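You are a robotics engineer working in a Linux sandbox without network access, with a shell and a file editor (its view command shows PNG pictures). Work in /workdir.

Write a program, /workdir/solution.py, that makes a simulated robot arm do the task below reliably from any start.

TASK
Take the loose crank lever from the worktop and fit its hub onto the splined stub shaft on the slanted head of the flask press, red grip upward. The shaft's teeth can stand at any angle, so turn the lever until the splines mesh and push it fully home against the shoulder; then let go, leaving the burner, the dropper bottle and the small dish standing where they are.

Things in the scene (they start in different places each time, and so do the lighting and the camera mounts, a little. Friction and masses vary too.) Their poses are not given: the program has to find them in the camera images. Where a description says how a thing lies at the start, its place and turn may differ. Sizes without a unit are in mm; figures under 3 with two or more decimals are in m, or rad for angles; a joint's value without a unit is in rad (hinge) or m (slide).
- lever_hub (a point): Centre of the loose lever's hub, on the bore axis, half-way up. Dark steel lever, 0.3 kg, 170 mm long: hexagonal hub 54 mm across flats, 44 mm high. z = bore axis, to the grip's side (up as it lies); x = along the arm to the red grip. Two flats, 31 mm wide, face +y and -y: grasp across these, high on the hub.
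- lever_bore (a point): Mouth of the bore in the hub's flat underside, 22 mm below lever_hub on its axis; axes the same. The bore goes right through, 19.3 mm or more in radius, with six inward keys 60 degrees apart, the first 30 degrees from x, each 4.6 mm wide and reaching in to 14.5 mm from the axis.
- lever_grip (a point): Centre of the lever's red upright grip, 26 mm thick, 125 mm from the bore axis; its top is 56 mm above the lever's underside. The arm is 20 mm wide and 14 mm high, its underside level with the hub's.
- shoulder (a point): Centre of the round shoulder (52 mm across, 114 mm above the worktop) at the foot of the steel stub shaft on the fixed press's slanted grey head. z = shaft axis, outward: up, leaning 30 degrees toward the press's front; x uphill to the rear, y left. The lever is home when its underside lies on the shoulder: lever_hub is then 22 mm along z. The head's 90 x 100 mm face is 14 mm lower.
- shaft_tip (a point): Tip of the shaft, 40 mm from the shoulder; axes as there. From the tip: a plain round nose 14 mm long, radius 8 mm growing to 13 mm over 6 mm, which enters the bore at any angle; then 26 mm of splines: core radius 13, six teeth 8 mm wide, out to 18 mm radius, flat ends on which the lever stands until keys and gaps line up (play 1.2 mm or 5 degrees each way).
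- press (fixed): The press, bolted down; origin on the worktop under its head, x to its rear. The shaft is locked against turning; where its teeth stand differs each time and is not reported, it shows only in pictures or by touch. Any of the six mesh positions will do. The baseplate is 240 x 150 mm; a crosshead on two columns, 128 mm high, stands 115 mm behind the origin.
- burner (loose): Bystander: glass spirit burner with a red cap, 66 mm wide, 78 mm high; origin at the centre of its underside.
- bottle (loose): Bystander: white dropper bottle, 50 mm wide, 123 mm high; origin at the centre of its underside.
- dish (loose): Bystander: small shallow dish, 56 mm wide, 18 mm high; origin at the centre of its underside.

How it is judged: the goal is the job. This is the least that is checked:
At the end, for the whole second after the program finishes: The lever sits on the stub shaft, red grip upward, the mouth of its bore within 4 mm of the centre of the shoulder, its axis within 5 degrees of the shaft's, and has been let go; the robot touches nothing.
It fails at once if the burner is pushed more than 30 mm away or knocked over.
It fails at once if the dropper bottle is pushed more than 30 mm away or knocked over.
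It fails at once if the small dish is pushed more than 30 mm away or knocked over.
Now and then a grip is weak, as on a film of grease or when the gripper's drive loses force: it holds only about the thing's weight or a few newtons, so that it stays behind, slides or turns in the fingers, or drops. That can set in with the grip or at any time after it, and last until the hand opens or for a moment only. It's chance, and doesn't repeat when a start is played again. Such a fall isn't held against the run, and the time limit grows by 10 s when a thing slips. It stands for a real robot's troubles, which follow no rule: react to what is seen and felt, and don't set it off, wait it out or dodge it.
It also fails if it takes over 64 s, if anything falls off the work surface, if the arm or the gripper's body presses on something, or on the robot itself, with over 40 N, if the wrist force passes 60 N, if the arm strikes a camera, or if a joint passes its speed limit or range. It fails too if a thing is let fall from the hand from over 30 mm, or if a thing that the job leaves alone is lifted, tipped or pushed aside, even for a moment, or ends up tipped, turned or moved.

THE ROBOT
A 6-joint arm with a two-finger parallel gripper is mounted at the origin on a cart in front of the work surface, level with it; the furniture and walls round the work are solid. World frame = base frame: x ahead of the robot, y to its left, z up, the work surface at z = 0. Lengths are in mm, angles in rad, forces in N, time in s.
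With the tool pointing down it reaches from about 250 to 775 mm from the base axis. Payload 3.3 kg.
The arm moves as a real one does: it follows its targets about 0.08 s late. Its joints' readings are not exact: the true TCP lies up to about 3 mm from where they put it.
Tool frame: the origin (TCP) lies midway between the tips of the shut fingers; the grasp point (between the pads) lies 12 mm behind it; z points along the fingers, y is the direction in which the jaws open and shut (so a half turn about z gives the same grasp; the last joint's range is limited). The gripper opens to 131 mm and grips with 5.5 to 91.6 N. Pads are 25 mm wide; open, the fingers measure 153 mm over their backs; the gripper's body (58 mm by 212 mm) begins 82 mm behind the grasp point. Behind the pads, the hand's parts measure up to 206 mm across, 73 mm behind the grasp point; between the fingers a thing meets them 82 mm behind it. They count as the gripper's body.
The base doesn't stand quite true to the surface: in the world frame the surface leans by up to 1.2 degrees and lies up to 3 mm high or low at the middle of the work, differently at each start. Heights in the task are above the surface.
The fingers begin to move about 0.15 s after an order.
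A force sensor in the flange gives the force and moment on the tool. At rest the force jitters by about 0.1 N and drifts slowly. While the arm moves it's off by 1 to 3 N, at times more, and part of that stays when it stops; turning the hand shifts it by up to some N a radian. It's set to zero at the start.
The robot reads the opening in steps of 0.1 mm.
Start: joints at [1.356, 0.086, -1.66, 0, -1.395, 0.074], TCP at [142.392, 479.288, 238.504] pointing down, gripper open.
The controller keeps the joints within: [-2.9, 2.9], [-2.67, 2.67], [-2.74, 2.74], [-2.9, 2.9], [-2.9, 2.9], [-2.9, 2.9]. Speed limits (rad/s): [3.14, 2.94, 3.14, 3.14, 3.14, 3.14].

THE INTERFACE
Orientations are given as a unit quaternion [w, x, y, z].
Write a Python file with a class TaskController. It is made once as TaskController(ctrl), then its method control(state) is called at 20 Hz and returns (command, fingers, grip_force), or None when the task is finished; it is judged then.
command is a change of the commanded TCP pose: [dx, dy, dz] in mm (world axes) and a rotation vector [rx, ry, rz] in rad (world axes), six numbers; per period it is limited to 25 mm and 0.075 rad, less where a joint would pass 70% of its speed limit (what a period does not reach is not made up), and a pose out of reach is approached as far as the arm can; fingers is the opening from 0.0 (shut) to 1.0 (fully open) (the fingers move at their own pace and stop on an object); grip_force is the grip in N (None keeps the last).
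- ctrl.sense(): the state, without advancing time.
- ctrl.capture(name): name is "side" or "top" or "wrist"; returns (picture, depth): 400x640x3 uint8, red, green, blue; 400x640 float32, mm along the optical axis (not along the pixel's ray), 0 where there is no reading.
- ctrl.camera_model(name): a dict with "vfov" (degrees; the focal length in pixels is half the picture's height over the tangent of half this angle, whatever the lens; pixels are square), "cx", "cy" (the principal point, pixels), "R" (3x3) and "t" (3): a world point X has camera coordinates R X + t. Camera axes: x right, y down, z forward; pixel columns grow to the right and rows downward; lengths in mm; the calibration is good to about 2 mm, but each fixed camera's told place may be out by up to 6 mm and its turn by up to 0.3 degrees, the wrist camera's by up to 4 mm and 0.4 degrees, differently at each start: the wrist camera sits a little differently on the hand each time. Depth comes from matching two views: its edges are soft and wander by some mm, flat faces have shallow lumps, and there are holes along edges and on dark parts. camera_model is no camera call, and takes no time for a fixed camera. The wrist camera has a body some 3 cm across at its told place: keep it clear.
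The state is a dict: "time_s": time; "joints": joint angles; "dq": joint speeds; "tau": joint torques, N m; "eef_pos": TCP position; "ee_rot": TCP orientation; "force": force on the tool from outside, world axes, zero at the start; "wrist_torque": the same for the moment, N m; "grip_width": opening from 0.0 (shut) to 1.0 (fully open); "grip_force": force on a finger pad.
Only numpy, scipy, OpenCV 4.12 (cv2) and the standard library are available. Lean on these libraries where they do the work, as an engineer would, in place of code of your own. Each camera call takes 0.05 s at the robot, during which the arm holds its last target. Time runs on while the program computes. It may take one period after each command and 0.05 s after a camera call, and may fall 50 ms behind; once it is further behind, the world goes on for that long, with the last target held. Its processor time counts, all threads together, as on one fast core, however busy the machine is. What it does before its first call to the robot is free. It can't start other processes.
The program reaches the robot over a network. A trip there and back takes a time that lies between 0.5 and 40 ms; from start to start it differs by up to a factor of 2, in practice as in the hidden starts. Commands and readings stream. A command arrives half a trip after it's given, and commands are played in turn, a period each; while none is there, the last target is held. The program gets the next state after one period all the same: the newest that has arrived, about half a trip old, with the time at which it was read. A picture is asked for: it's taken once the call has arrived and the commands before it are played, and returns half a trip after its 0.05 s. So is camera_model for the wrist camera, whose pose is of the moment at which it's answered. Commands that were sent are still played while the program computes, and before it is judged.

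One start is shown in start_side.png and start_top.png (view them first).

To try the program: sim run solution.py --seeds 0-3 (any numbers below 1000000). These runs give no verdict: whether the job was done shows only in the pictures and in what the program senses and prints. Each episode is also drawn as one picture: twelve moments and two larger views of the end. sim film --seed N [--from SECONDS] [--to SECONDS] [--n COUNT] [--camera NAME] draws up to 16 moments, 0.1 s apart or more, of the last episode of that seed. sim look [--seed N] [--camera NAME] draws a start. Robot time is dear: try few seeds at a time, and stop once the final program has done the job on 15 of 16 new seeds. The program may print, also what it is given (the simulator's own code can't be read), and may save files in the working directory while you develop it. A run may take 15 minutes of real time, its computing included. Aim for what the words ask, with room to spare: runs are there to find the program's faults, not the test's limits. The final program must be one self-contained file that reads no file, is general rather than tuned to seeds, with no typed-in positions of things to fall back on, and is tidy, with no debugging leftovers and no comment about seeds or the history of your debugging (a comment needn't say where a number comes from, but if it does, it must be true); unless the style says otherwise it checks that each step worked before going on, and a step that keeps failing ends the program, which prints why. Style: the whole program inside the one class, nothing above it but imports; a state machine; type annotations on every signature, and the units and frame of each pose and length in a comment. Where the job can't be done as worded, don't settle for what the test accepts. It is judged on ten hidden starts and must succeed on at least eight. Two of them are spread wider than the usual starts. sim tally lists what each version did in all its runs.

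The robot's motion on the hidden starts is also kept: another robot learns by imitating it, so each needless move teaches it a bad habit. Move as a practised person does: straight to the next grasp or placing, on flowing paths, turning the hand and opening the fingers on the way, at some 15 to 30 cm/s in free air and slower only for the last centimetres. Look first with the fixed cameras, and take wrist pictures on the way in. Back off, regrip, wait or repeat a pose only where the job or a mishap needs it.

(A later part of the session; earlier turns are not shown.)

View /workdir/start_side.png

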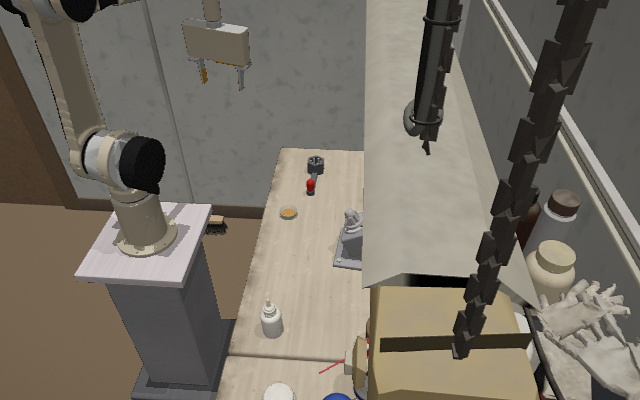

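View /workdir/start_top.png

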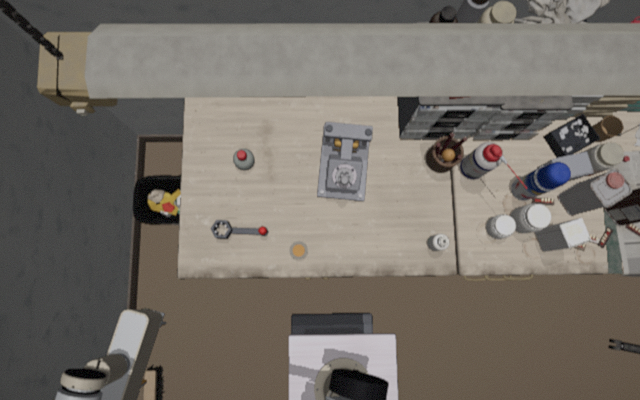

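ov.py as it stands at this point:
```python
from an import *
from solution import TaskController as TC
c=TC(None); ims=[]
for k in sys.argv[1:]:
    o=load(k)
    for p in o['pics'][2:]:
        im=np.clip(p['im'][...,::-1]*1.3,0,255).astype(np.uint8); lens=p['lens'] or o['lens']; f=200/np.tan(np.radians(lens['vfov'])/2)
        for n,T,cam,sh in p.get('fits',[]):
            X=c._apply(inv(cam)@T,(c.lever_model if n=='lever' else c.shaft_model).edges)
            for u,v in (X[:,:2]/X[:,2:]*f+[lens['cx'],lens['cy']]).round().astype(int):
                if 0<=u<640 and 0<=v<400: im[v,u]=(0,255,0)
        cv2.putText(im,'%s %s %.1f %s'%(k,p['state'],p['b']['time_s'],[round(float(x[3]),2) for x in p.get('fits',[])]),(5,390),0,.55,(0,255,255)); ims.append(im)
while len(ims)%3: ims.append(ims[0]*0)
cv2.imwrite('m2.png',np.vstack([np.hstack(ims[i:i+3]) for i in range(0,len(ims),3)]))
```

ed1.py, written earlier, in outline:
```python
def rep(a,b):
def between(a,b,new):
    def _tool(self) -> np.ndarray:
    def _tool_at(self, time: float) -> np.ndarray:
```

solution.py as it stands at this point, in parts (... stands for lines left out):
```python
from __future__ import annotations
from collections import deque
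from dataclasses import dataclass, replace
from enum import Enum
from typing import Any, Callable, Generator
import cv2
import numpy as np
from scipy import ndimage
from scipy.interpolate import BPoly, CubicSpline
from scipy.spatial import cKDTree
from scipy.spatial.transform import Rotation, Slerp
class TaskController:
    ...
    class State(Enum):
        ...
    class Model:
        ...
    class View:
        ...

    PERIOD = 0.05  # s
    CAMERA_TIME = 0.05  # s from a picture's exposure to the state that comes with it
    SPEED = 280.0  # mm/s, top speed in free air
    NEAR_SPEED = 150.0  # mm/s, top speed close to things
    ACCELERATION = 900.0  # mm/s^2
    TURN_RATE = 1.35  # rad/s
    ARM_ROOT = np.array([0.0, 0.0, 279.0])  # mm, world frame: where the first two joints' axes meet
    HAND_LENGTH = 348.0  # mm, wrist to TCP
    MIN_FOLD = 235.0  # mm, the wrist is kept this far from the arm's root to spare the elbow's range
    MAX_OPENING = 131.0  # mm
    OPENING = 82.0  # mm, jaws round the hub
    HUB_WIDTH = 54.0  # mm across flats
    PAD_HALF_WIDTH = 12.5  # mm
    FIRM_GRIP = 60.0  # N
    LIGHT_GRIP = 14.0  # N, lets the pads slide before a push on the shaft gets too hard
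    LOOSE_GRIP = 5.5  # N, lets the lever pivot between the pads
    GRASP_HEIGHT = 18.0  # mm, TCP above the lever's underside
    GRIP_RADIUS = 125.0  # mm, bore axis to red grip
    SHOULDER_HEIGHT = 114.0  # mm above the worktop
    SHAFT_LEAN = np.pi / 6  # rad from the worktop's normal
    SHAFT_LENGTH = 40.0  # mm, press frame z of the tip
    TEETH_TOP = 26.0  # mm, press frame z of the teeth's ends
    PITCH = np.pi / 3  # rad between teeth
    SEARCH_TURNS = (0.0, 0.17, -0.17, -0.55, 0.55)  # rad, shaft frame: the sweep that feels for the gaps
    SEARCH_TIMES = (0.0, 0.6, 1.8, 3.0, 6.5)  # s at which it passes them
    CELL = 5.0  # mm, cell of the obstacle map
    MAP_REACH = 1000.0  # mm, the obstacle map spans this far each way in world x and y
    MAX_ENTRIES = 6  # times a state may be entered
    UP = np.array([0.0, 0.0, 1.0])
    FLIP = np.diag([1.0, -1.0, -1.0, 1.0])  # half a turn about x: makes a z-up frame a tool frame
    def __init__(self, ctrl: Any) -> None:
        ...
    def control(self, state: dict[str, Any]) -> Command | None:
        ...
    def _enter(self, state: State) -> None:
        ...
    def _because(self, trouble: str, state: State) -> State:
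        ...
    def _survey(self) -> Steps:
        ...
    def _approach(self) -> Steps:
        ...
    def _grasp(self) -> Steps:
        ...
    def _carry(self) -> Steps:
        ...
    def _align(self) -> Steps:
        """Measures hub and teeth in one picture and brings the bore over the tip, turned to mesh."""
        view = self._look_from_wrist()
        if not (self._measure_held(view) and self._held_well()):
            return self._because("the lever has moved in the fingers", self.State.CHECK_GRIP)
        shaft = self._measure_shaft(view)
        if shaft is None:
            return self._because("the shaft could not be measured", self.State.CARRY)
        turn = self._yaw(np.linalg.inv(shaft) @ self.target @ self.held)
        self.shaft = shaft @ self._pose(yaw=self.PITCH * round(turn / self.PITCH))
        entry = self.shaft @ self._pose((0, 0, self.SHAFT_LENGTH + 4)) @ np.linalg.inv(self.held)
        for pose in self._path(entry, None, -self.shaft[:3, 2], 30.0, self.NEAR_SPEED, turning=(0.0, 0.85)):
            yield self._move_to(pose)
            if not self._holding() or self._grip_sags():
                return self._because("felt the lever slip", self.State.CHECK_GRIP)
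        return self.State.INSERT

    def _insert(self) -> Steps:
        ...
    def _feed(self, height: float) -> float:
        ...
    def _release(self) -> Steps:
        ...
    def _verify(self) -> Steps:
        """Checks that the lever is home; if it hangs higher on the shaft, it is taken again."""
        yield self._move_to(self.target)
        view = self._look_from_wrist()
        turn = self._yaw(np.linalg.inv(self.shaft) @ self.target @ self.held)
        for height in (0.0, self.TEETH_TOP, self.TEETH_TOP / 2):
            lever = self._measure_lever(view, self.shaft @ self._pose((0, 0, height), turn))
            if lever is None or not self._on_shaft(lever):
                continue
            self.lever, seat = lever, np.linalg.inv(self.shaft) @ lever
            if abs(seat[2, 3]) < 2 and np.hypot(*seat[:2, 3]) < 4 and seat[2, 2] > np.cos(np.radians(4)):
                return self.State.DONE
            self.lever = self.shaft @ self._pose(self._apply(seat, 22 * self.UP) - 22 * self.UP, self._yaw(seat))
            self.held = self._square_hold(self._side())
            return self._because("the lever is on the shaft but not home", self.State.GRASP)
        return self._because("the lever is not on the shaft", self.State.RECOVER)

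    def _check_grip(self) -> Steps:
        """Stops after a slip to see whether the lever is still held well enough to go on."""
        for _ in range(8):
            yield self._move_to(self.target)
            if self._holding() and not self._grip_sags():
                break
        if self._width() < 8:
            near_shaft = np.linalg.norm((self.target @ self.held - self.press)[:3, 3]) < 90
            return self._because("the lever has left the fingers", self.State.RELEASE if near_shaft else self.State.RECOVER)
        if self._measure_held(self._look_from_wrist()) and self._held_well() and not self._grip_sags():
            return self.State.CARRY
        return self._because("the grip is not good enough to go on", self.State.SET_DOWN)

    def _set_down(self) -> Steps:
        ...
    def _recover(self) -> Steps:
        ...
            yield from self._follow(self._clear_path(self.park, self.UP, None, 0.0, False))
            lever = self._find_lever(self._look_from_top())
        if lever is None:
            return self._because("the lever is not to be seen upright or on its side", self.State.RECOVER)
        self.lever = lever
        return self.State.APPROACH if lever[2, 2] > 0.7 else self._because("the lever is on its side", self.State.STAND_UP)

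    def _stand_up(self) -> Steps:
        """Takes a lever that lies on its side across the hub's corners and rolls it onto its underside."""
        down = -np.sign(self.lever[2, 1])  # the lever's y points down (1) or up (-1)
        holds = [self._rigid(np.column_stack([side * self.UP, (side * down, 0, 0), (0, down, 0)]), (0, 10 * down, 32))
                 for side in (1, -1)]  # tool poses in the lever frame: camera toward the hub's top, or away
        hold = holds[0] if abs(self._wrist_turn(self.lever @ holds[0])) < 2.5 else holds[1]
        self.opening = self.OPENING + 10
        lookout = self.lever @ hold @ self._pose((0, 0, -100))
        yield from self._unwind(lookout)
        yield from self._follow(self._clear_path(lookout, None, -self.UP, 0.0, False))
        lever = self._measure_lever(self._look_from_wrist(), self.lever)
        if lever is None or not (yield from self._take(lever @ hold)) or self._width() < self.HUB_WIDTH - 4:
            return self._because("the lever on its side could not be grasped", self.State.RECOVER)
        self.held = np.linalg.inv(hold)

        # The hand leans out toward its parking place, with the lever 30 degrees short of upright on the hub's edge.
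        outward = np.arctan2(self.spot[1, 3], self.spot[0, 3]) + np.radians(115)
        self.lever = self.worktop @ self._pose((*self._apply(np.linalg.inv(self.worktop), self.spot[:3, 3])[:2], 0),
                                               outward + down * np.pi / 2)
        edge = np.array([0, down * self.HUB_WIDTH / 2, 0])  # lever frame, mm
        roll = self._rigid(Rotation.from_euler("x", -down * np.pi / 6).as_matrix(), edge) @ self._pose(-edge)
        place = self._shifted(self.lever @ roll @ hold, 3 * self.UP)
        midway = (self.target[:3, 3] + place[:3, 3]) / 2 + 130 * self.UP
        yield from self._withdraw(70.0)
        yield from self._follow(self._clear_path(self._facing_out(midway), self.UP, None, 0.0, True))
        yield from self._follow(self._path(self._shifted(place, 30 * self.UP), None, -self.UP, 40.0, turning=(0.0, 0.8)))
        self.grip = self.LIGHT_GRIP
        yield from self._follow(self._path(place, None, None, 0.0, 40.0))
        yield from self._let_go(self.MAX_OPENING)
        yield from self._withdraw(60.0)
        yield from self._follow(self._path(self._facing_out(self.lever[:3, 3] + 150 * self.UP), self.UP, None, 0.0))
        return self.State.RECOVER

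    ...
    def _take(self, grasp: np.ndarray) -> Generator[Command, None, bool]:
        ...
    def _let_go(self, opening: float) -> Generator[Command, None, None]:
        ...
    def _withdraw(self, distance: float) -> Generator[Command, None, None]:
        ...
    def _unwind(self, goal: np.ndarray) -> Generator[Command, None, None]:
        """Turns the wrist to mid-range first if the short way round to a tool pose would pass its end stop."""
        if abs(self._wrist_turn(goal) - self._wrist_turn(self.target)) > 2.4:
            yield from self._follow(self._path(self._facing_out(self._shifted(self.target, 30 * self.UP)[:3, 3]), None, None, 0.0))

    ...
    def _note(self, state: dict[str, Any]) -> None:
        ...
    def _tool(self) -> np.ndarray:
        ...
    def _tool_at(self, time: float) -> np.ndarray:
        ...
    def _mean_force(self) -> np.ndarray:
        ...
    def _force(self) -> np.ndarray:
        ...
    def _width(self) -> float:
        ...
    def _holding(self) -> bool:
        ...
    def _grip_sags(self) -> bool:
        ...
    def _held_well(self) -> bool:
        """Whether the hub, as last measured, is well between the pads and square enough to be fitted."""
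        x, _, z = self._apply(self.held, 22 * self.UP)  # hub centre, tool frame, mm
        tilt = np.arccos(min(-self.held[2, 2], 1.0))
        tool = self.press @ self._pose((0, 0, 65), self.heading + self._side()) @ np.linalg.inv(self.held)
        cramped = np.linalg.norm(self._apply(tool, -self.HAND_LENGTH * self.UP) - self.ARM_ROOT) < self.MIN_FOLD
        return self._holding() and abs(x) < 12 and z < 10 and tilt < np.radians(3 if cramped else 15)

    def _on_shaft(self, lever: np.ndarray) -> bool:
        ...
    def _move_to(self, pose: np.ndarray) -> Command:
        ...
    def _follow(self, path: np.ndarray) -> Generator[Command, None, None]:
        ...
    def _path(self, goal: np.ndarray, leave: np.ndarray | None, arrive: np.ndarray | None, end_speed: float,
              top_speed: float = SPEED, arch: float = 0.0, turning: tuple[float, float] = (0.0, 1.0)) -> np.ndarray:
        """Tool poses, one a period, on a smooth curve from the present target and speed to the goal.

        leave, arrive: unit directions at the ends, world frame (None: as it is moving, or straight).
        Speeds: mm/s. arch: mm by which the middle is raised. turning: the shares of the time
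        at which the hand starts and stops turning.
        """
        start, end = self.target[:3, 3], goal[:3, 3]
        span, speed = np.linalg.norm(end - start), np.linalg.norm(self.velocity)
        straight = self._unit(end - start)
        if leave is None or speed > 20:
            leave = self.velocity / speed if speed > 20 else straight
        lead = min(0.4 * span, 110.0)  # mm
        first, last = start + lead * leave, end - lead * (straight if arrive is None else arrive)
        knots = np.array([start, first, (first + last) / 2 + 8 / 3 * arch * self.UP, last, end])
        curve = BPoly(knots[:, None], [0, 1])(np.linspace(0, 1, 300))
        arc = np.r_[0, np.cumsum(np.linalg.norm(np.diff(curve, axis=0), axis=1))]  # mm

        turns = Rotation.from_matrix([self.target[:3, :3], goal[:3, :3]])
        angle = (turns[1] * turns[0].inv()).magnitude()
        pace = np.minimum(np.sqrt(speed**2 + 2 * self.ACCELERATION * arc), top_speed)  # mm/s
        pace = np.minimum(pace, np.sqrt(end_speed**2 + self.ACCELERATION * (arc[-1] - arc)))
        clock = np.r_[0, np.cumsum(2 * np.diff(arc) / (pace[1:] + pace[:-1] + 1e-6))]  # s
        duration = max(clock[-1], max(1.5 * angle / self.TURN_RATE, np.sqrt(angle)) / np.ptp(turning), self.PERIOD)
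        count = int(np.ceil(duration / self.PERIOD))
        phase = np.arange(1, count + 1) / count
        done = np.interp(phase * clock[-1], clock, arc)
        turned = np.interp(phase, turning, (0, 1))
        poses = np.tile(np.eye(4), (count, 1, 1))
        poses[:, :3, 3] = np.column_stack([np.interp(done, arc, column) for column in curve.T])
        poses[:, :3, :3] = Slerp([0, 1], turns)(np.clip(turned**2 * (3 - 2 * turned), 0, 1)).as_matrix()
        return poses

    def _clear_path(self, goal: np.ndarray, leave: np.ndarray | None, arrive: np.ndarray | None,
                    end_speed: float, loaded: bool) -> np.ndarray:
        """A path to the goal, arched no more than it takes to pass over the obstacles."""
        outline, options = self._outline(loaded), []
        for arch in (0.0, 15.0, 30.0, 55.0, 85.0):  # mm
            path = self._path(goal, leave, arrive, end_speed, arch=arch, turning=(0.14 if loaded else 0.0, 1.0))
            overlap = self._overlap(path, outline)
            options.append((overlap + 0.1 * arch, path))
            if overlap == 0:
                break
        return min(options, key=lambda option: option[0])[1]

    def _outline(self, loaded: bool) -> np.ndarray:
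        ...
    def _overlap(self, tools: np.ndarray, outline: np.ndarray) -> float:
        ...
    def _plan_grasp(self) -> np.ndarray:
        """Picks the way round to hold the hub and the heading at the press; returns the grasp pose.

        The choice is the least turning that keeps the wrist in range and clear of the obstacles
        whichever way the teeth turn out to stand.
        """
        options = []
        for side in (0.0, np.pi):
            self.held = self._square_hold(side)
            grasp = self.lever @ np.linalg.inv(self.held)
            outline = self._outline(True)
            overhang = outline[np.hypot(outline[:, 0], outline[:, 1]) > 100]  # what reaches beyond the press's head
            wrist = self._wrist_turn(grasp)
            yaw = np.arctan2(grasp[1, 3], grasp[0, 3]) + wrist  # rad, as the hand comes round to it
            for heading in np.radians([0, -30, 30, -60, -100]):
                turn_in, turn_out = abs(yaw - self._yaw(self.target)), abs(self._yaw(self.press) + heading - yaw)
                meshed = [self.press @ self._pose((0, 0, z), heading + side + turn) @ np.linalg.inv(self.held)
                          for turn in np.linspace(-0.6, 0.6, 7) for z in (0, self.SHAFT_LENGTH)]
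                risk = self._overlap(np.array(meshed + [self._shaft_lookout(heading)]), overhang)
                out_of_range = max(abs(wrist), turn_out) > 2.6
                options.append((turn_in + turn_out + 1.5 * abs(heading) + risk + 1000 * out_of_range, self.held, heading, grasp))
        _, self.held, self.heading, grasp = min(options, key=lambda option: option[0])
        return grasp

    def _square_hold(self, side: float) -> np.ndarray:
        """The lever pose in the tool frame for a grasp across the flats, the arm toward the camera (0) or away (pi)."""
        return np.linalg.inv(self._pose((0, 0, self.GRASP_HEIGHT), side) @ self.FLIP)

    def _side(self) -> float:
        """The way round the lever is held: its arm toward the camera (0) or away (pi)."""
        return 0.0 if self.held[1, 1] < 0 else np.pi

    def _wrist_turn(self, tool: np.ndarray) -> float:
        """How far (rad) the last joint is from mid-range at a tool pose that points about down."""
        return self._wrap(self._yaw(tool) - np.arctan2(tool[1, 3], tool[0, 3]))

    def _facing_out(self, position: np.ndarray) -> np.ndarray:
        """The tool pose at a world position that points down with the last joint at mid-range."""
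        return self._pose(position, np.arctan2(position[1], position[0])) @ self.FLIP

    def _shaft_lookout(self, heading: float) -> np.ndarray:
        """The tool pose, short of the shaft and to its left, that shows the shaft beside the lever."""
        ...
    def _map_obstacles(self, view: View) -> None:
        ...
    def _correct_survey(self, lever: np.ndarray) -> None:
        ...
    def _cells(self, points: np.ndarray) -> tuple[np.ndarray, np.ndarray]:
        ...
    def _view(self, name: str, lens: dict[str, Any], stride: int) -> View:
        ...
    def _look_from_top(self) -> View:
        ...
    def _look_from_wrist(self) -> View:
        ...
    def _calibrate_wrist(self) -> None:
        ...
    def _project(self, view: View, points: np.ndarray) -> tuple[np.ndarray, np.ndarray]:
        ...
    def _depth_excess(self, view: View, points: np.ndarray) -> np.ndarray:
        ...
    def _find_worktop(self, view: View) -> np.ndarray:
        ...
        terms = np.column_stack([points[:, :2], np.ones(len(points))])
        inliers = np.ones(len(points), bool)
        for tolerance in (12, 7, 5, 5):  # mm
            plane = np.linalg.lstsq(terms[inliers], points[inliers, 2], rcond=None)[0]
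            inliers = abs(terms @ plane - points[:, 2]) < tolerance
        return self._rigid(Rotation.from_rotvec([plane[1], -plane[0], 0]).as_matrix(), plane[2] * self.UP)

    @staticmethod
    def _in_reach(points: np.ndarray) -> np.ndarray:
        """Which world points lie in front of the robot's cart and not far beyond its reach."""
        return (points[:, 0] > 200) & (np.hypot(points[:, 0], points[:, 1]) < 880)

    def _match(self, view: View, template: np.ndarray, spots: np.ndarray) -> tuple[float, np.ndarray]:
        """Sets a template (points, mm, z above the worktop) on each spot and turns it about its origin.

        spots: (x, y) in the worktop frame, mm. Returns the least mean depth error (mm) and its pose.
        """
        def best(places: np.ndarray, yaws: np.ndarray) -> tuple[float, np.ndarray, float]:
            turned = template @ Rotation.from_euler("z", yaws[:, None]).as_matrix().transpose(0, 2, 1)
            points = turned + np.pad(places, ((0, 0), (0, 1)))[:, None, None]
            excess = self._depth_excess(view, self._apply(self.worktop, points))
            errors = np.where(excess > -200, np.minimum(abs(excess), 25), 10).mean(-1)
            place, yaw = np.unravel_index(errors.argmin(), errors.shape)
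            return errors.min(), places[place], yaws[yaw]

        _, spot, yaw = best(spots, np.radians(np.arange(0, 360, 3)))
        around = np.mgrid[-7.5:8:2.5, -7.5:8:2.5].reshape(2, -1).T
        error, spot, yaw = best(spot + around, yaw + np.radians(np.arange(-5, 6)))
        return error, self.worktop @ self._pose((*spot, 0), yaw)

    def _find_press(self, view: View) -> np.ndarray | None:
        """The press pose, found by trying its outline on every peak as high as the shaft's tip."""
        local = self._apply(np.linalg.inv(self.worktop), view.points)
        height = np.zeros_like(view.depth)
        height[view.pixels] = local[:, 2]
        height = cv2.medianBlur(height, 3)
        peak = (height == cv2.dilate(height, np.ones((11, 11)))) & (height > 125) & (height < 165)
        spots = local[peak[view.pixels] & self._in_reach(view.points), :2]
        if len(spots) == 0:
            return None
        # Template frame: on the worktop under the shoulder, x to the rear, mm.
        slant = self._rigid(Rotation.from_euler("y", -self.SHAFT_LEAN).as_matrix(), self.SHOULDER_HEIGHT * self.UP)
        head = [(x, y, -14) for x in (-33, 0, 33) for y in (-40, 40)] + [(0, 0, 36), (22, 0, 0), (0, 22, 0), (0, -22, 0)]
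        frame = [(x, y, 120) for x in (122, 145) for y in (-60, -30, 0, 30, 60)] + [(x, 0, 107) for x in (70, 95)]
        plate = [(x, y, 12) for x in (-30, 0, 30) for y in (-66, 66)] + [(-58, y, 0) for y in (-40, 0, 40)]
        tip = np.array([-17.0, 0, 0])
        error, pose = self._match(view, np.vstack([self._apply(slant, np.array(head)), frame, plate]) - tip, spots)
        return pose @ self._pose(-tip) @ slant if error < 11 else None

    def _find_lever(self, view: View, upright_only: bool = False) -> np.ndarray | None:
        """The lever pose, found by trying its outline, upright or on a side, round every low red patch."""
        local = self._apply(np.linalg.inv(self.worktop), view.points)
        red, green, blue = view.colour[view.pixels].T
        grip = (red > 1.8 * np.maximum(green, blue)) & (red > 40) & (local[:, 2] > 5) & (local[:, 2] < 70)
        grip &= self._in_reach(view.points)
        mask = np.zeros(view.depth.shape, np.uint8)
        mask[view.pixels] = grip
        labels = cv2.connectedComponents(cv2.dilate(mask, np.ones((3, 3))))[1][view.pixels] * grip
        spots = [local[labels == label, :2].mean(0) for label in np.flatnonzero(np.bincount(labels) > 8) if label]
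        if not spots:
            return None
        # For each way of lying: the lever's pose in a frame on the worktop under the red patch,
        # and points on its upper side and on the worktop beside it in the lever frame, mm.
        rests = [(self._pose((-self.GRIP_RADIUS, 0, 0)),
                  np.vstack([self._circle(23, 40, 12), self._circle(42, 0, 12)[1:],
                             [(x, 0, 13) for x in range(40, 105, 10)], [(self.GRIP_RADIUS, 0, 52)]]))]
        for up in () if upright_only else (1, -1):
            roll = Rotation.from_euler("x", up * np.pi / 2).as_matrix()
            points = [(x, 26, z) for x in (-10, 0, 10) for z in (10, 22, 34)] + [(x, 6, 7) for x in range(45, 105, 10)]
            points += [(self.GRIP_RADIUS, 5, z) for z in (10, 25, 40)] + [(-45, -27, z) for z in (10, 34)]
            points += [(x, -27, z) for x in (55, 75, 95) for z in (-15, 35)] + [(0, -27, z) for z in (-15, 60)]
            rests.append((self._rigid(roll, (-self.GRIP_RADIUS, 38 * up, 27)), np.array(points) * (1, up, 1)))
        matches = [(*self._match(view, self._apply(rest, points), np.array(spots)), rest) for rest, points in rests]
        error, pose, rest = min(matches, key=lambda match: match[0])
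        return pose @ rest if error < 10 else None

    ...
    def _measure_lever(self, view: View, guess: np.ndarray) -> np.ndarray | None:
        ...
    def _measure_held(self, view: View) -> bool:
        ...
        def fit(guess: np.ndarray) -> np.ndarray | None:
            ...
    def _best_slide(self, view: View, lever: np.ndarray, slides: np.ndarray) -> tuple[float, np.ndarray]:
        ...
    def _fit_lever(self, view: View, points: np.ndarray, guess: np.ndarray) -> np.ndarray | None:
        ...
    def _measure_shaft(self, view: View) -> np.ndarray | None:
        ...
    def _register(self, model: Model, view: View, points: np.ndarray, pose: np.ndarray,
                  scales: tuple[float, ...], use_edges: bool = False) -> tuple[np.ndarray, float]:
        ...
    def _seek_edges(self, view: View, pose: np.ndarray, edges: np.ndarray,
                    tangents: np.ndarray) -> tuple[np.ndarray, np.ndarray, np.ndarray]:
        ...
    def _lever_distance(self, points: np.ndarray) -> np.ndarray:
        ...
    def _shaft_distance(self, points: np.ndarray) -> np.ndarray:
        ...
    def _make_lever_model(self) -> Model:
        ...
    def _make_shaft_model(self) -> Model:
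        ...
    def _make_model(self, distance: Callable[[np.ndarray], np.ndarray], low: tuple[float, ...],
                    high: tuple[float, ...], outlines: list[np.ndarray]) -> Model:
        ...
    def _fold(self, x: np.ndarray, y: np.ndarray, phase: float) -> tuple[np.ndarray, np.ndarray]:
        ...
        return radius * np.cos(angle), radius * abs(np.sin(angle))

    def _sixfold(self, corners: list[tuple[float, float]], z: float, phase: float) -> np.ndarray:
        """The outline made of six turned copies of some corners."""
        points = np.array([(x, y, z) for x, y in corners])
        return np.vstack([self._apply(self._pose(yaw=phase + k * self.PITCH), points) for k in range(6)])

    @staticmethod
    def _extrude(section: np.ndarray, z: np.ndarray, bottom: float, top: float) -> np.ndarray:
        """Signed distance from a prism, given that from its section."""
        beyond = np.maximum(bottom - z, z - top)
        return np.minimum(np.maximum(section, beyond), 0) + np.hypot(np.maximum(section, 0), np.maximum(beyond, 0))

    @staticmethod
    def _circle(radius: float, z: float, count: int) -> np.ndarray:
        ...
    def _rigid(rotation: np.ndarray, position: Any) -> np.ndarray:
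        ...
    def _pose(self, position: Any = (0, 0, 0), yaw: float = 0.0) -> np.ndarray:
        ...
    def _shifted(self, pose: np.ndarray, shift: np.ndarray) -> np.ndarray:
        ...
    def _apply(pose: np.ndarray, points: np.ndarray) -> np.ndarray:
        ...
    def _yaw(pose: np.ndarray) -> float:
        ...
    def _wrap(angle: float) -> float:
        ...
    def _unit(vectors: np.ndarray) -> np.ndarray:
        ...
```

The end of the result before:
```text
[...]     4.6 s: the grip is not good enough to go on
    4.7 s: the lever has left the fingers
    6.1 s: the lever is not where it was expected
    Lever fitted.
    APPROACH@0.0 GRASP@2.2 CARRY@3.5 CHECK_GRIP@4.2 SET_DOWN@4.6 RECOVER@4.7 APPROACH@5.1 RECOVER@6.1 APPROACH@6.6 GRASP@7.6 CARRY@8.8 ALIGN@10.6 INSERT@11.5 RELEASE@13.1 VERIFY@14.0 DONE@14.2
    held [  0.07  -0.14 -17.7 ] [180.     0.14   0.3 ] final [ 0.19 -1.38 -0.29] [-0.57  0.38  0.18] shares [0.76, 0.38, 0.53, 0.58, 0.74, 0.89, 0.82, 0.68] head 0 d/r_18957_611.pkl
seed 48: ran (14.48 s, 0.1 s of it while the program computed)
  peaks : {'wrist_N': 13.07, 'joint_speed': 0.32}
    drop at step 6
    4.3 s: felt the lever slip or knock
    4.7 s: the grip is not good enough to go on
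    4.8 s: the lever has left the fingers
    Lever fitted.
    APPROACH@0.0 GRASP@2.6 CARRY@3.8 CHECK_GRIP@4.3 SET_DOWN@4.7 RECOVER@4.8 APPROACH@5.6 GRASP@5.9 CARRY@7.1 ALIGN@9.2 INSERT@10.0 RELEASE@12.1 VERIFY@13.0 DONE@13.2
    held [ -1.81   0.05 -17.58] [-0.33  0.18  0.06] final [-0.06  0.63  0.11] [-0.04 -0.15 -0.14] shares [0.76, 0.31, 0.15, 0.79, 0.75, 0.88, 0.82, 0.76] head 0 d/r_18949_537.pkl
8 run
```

```bash
cd /workdir; sim film --seed 41 --from 3.4 --to 11.4 --n 16 --camera top; python3 ov.py 18924_454 18957_611
```

View /workdir/m2.png

```text
picture: /workdir/pics/part_0_41.png
```

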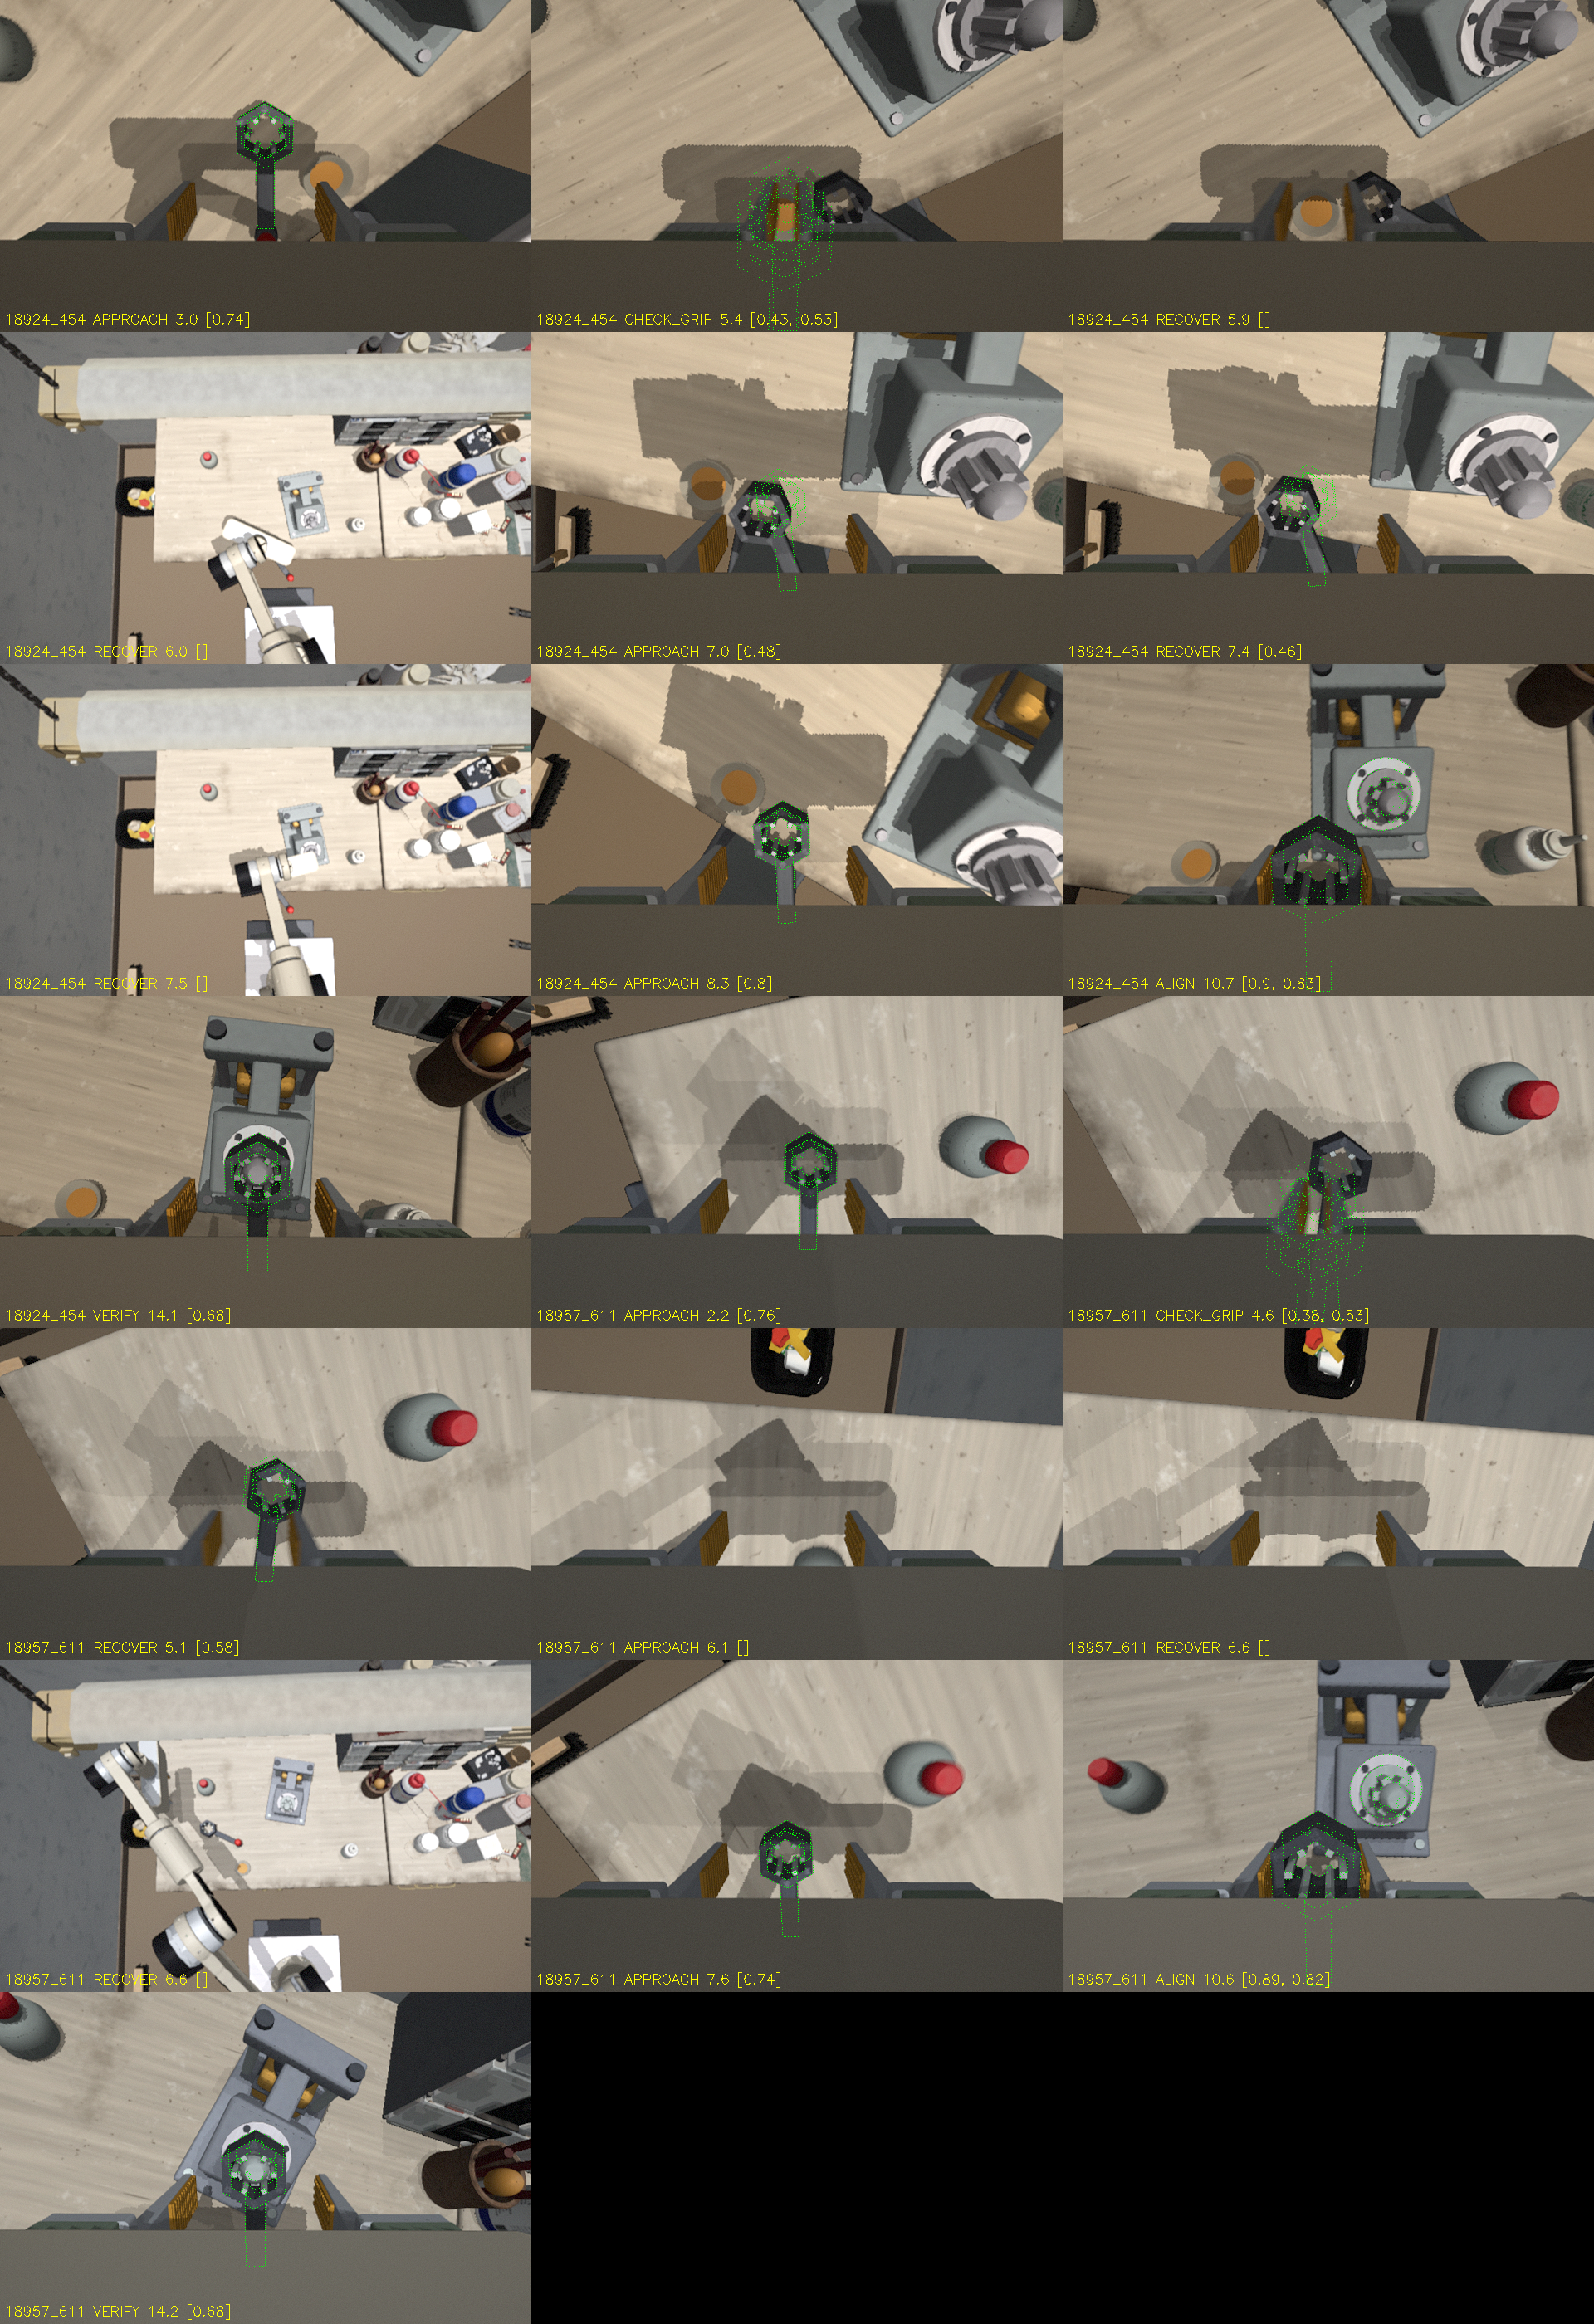

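View /workdir/pics/part_0_41.png

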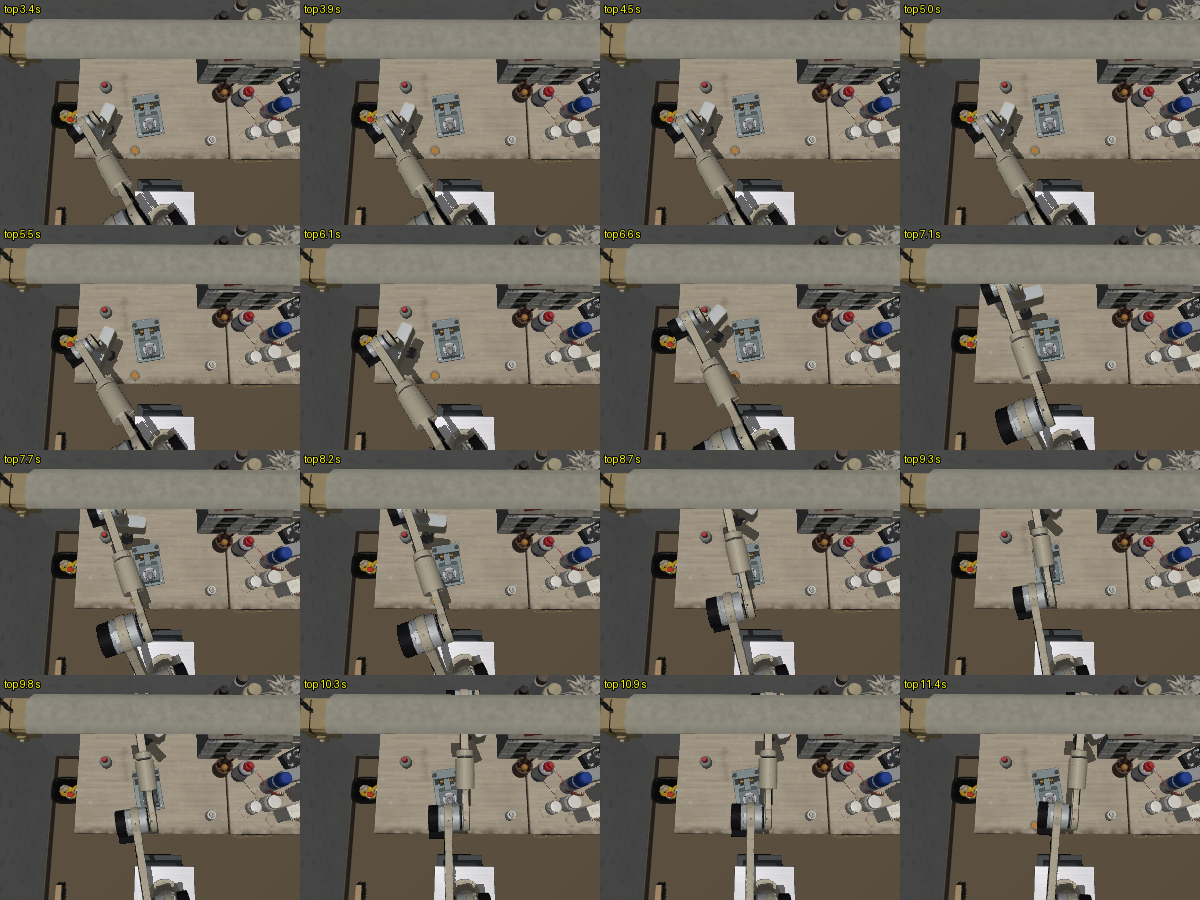

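```bash
cd /workdir; python3 - <<'E'
import ed1
from ed1 import *
between("    ARM_ROOT =","    MAX_OPENING =","""    JOINT_RATE = 1.75  # rad/s, safely under the rate at which the controller clips commands
    ARM = (279.0, 392.0, 472.0, 348.0)  # mm: height of the second joint, upper arm, forearm, wrist to TCP
""")
rep("        cramped = np.linalg.norm(self._apply(tool, -self.HAND_LENGTH * self.UP) - self.ARM_ROOT) < self.MIN_FOLD\n","        cramped = self._joints(tool)[2] < -2.62\n")
between("    def _wrist_turn(","    def _facing_out",'''    def _joints(self, tools: np.ndarray) -> np.ndarray:
        """Rough joint angles (rad) for one or more tool poses; the links' small side offsets are left out."""
        root, upper, fore, hand = self.ARM
        x, y, z = np.moveaxis(tools[..., :3, 3] - hand * tools[..., :3, 2] - root * self.UP, -1, 0)
        elbow = np.arccos(np.clip((x**2 + y**2 + z**2 - upper**2 - fore**2) / (2 * upper * fore), -1, 1))
        base = np.arctan2(y, x)
        lift = np.arctan2(np.hypot(x, y), z) - np.arctan2(fore * np.sin(elbow), upper + fore * np.cos(elbow))
        forearm = Rotation.from_euler("ZY", np.stack([base, lift + elbow], -1))
        wrist = (forearm.inv() * Rotation.from_matrix(tools[..., :3, :3] * (-1, -1, 1))).as_euler("ZYZ")
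        return np.concatenate([np.stack([base, lift, -elbow], -1), wrist * (1, -1, 1)], -1)

''')
rep("            wrist = self._wrist_turn(grasp)\n            yaw = np.arctan2(grasp[1, 3], grasp[0, 3]) + wrist ","            base, *_, wrist = self._joints(grasp)\n            yaw = base - wrist ")
rep("abs(self._wrist_turn(self.lever @ holds[0]))","abs(self._joints(self.lever @ holds[0])[5])")
rep("abs(self._wrist_turn(goal) - self._wrist_turn(self.target))","abs(self._joints(goal)[5] - self._joints(self.target)[5])")
between("    @staticmethod\n    def _wrap","    @staticmethod\n    def _unit","")
between("        count = int(np.ceil(duration","    def _clear_path",'''
        def sample(duration: float) -> np.ndarray:
            phase = np.linspace(0, 1, 1 + int(np.ceil(duration / self.PERIOD)))
            done, turned = np.interp(phase * clock[-1], clock, arc), np.interp(phase, turning, (0, 1))
            poses = np.tile(np.eye(4), (len(phase), 1, 1))
            poses[:, :3, 3] = np.column_stack([np.interp(done, arc, column) for column in curve.T])
            poses[:, :3, :3] = Slerp([0, 1], turns)(np.clip(turned**2 * (3 - 2 * turned), 0, 1)).as_matrix()
            return poses

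        rate = abs(np.diff(np.unwrap(self._joints(sample(duration)), axis=0), axis=0)).max() / self.PERIOD
        return sample(duration * np.clip(rate / self.JOINT_RATE, 1, 3))[1:]

''')
rep('''        for _ in range(8):
            yield self._move_to(self.target)
            if self._holding() and not self._grip_sags():
                break
''','''        for _ in range(14):
            yield self._move_to(self.target)
            if self._width() < 8 or (self._holding() and not self._grip_sags()):
                break
''')
between("        view = self._look_from_wrist()\n        lever = self._measure_lever(view, self.lever)\n        if lever is None:\n            lever = self._find","    def _stand_up",'''        for _ in range(4):
            yield self._move_to(self.target)
        if np.linalg.norm((self._tool() - self.target)[:3, 3]) > 4:  # the controller has clipped a command
            self.target = self._tool()
        lever = self._measure_lever(self._look_from_wrist(), self.lever)
        if lever is None:
            lever = self._find_lever(self._look_from_top())
        if lever is None:
            yield from self._unwind(self.park)
            yield from self._follow(self._clear_path(self.park, self.UP, None, 0.0, False))
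            lever = self._find_lever(self._look_from_top())
        if lever is None:
            return self._because("the lever is not to be seen upright or on its side", self.State.RECOVER)
        if not 260 < np.hypot(*lever[:2, 3]) < 760:
            return self._because("the lever is out of reach", self.State.FAILED)
        self.lever = lever
        if self._on_shaft(lever):
            return self.State.VERIFY
        return self.State.APPROACH if lever[2, 2] > 0.7 else self._because("the lever is on its side", self.State.STAND_UP)

''')
between("        red, green, blue =","        if not spots:",'''        red, green, blue = view.colour[view.pixels].T
        is_red = (red > 1.8 * np.maximum(green, blue)) & (red > 40) & (local[:, 2] > 5) & self._in_reach(view.points)
        mask = np.zeros(view.depth.shape, np.uint8)
        mask[view.pixels] = is_red
        labels = cv2.connectedComponents(cv2.dilate(mask, np.ones((3, 3))))[1][view.pixels][is_red]
        patches = [local[is_red][labels == label] for label in np.flatnonzero(np.bincount(labels) > 8)]
        spots = [patch[:, :2].mean(0) for patch in patches if np.median(patch[:, 2]) < 63]  # the burner's cap is higher
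''')
rep("        return pose @ rest if error < 10 else None","        return pose @ rest if error < 7.5 else None")
rep("np.array(spots)), rest)","np.array(spots), 25.0), rest)")
rep("- tip, spots)","- tip, spots, 10.0)")
rep("spots: np.ndarray) -> tuple[float, np.ndarray]","spots: np.ndarray, hidden: float) -> tuple[float, np.ndarray]")
rep("        spots: (x, y) in the worktop frame, mm. Returns the least mean depth error (mm) and its pose.","        spots: (x, y) in the worktop frame, mm. hidden: the error (mm) charged for a point behind the arm\n        or the lamp. Returns the least mean depth error (mm) and its pose.")
rep("errors = np.where(excess > -200, np.minimum(abs(excess), 25), 10).mean(-1)","errors = np.nan_to_num(np.where(excess < -200, hidden, np.minimum(abs(excess), 25)), nan=10).mean(-1)")
open('solution.py','w').write(ed1.s)
E
cat > t7.py <<'E'
exec(open('t4.py').read().split('for f in')[0])
mt=c._match; E=[]
def m2(*a): r=mt(*a); E.append(round(float(r[0]),1)); return r
c._match=m2; J=[]
for f in sorted(glob.glob('d/r_*')):
    o=pickle.load(open(f,'rb')); out=[]
    q=np.array([l['st']['joints'] for l in o['log']]); J.append(abs(c._joints(np.array([tool(l['st']) for l in o['log']]))-q).max(0))
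    for tp in o['pics']:
        if tp['name']!='top': continue
        c.ctrl.p=tp; c.ctrl.camera_model=lambda n: tp['lens']; top=c._look_from_top(); E.clear()
        if tp['state']=='SURVEY': c.worktop=c._find_worktop(top); c._find_press(top)
        l=c._find_lever(top); out.append((tp['state'][:3],list(E),None if l is None else round(float(l[2,2]))))
    print(f[4:13],out)
print(np.max(J,0))
E
OMP_NUM_THREADS=1 python3 t7.py
```

```text
17806_607 [('SUR', [3.7, 3.4, 13.1, 12.6], 1)]
17808_562 [('SUR', [2.6, 4.3, 14.6, 14.9], 1)]
17810_660 [('SUR', [3.0, 5.5, 14.7, 15.1], 1)]
17813_446 [('SUR', [3.3, 4.0, 14.8, 13.8], 1)]
17933_524 [('SUR', [3.4, 4.7, 12.1, 13.6], 1)]
17934_507 [('SUR', [2.8, 4.6, 12.8, 14.1], 1)]
17935_559 [('SUR', [3.3, 4.3, 13.8, 12.7], 1)]
17938_470 [('SUR', [3.3, 4.6, 15.3, 14.8], 1)]
17957_534 [('SUR', [3.5, 4.0, 13.9, 13.9], 1)]
17960_454 [('SUR', [3.0, 3.1, 10.9, 14.3], 1)]
17965_483 [('SUR', [4.2, 4.9, 11.5, 11.7], 1)]
17971_621 [('SUR', [2.8, 5.3, 15.0, 15.1], 1)]
18034_467 [('SUR', [2.9, 4.1, 12.5, 13.1], 1)]
18038_473 [('SUR', [3.3, 5.3, 13.9, 13.7], 1)]
18041_622 [('SUR', [2.3, 4.9, 12.1, 14.6], 1)]
18041_670 [('SUR', [3.9, 4.0, 13.1, 14.4], 1)]
18058_607 [('SUR', [2.7, 3.9, 12.3, 12.4], 1)]
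18058_628 [('SUR', [2.8, 3.9, 14.0, 14.6], 1)]
18060_607 [('SUR', [2.7, 5.1, 13.0, 12.9], 1)]
18062_636 [('SUR', [2.8, 4.3, 11.4, 14.7], 1)]
18123_604 [('SUR', [2.6, 3.9, 12.1, 12.5], 1)]
18135_605 [('SUR', [2.8, 4.1, 13.0, 13.8], 1)]
18136_665 [('SUR', [3.6, 4.3, 15.2, 15.2], 1)]
18139_628 [('SUR', [2.8, 3.9, 14.0, 14.6], 1)]
18146_636 [('SUR', [2.8, 4.3, 11.4, 14.7], 1)]
18160_580 [('SUR', [2.6, 3.9, 11.9, 12.5], 1)]
18163_498 [('SUR', [3.4, 5.6, 12.3, 14.8], 1)]
18170_615 [('SUR', [3.1, 3.4, 11.6, 14.2], 1)]
18175_559 [('SUR', [3.4, 4.7, 14.8, 14.3], 1)]
18179_501 [('SUR', [3.4, 2.9, 14.0, 14.3], 1)]
18569_517 [('SUR', [3.4, 4.4, 15.0, 14.9], 1)]
18571_525 [('SUR', [3.2, 5.0, 12.7, 13.2], 1)]
18576_565 [('SUR', [2.8, 5.1, 13.9, 14.5], 1)]
18589_673 [('SUR', [2.6, 4.8, 15.2, 14.8], 1)]
18593_681 [('SUR', [3.3, 4.2, 11.1, 12.9], 1)]
18598_460 [('SUR', [3.1, 4.5, 13.8, 13.6], 1)]
18605_483 [('SUR', [3.6, 4.7, 14.0, 12.9], 1)]
18613_618 [('SUR', [4.7, 3.6, 13.8, 14.9], 1)]
18619_567 [('SUR', [2.9, 3.6, 15.1, 15.0], 1)]
18626_499 [('SUR', [2.7, 3.8, 13.5, 12.4], 1)]
18630_491 [('SUR', [2.4, 3.5, 14.8, 14.2], 1)]
18637_481 [('SUR', [3.0, 4.6, 15.1, 14.1], 1), ('REC', [13.0, 14.2, 15.0], None), ('REC', [10.8, 13.5, 13.4], None)]
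18789_476 [('SUR', [3.0, 4.7, 12.5, 14.0], 1)]
18789_569 [('SUR', [2.5, 4.9, 14.2, 13.8], 1)]
18792_633 [('SUR', [3.4, 4.4, 11.8, 12.1], 1)]
18802_481 [('SUR', [3.0, 4.6, 15.1, 14.1], 1)]
18806_660 [('SUR', [2.9, 4.5, 14.2, 13.4], 1)]
18813_497 [('SUR', [3.3, 4.0, 15.0, 14.0], 1)]
18898_677 [('SUR', [3.3, 4.8, 14.3, 13.9], 1)]
18909_597 [('SUR', [4.1, 4.2, 12.6, 14.3], 1)]
18924_454 [('SUR', [3.8, 5.5, 12.0, 14.5], 1), ('REC', [11.9, 12.1, 13.5], None), ('REC', [12.5, 12.4, 12.6], None)]
18927_463 [('SUR', [3.6, 4.6, 12.8, 13.6], 1)]
18940_567 [('SUR', [3.3, 4.6, 13.3, 13.3], 1), ('REC', [11.9, 12.6, 13.4], None), ('REC', [4.5, 11.9, 13.0], 1)]
18949_537 [('SUR', [3.7, 4.1, 13.7, 12.2], 1)]
18957_611 [('SUR', [2.8, 3.4, 12.3, 12.9], 1), ('REC', [4.5, 12.3, 14.1], 1)]
[0.188 0.02  0.079 0.427 0.022 0.5  ]
```

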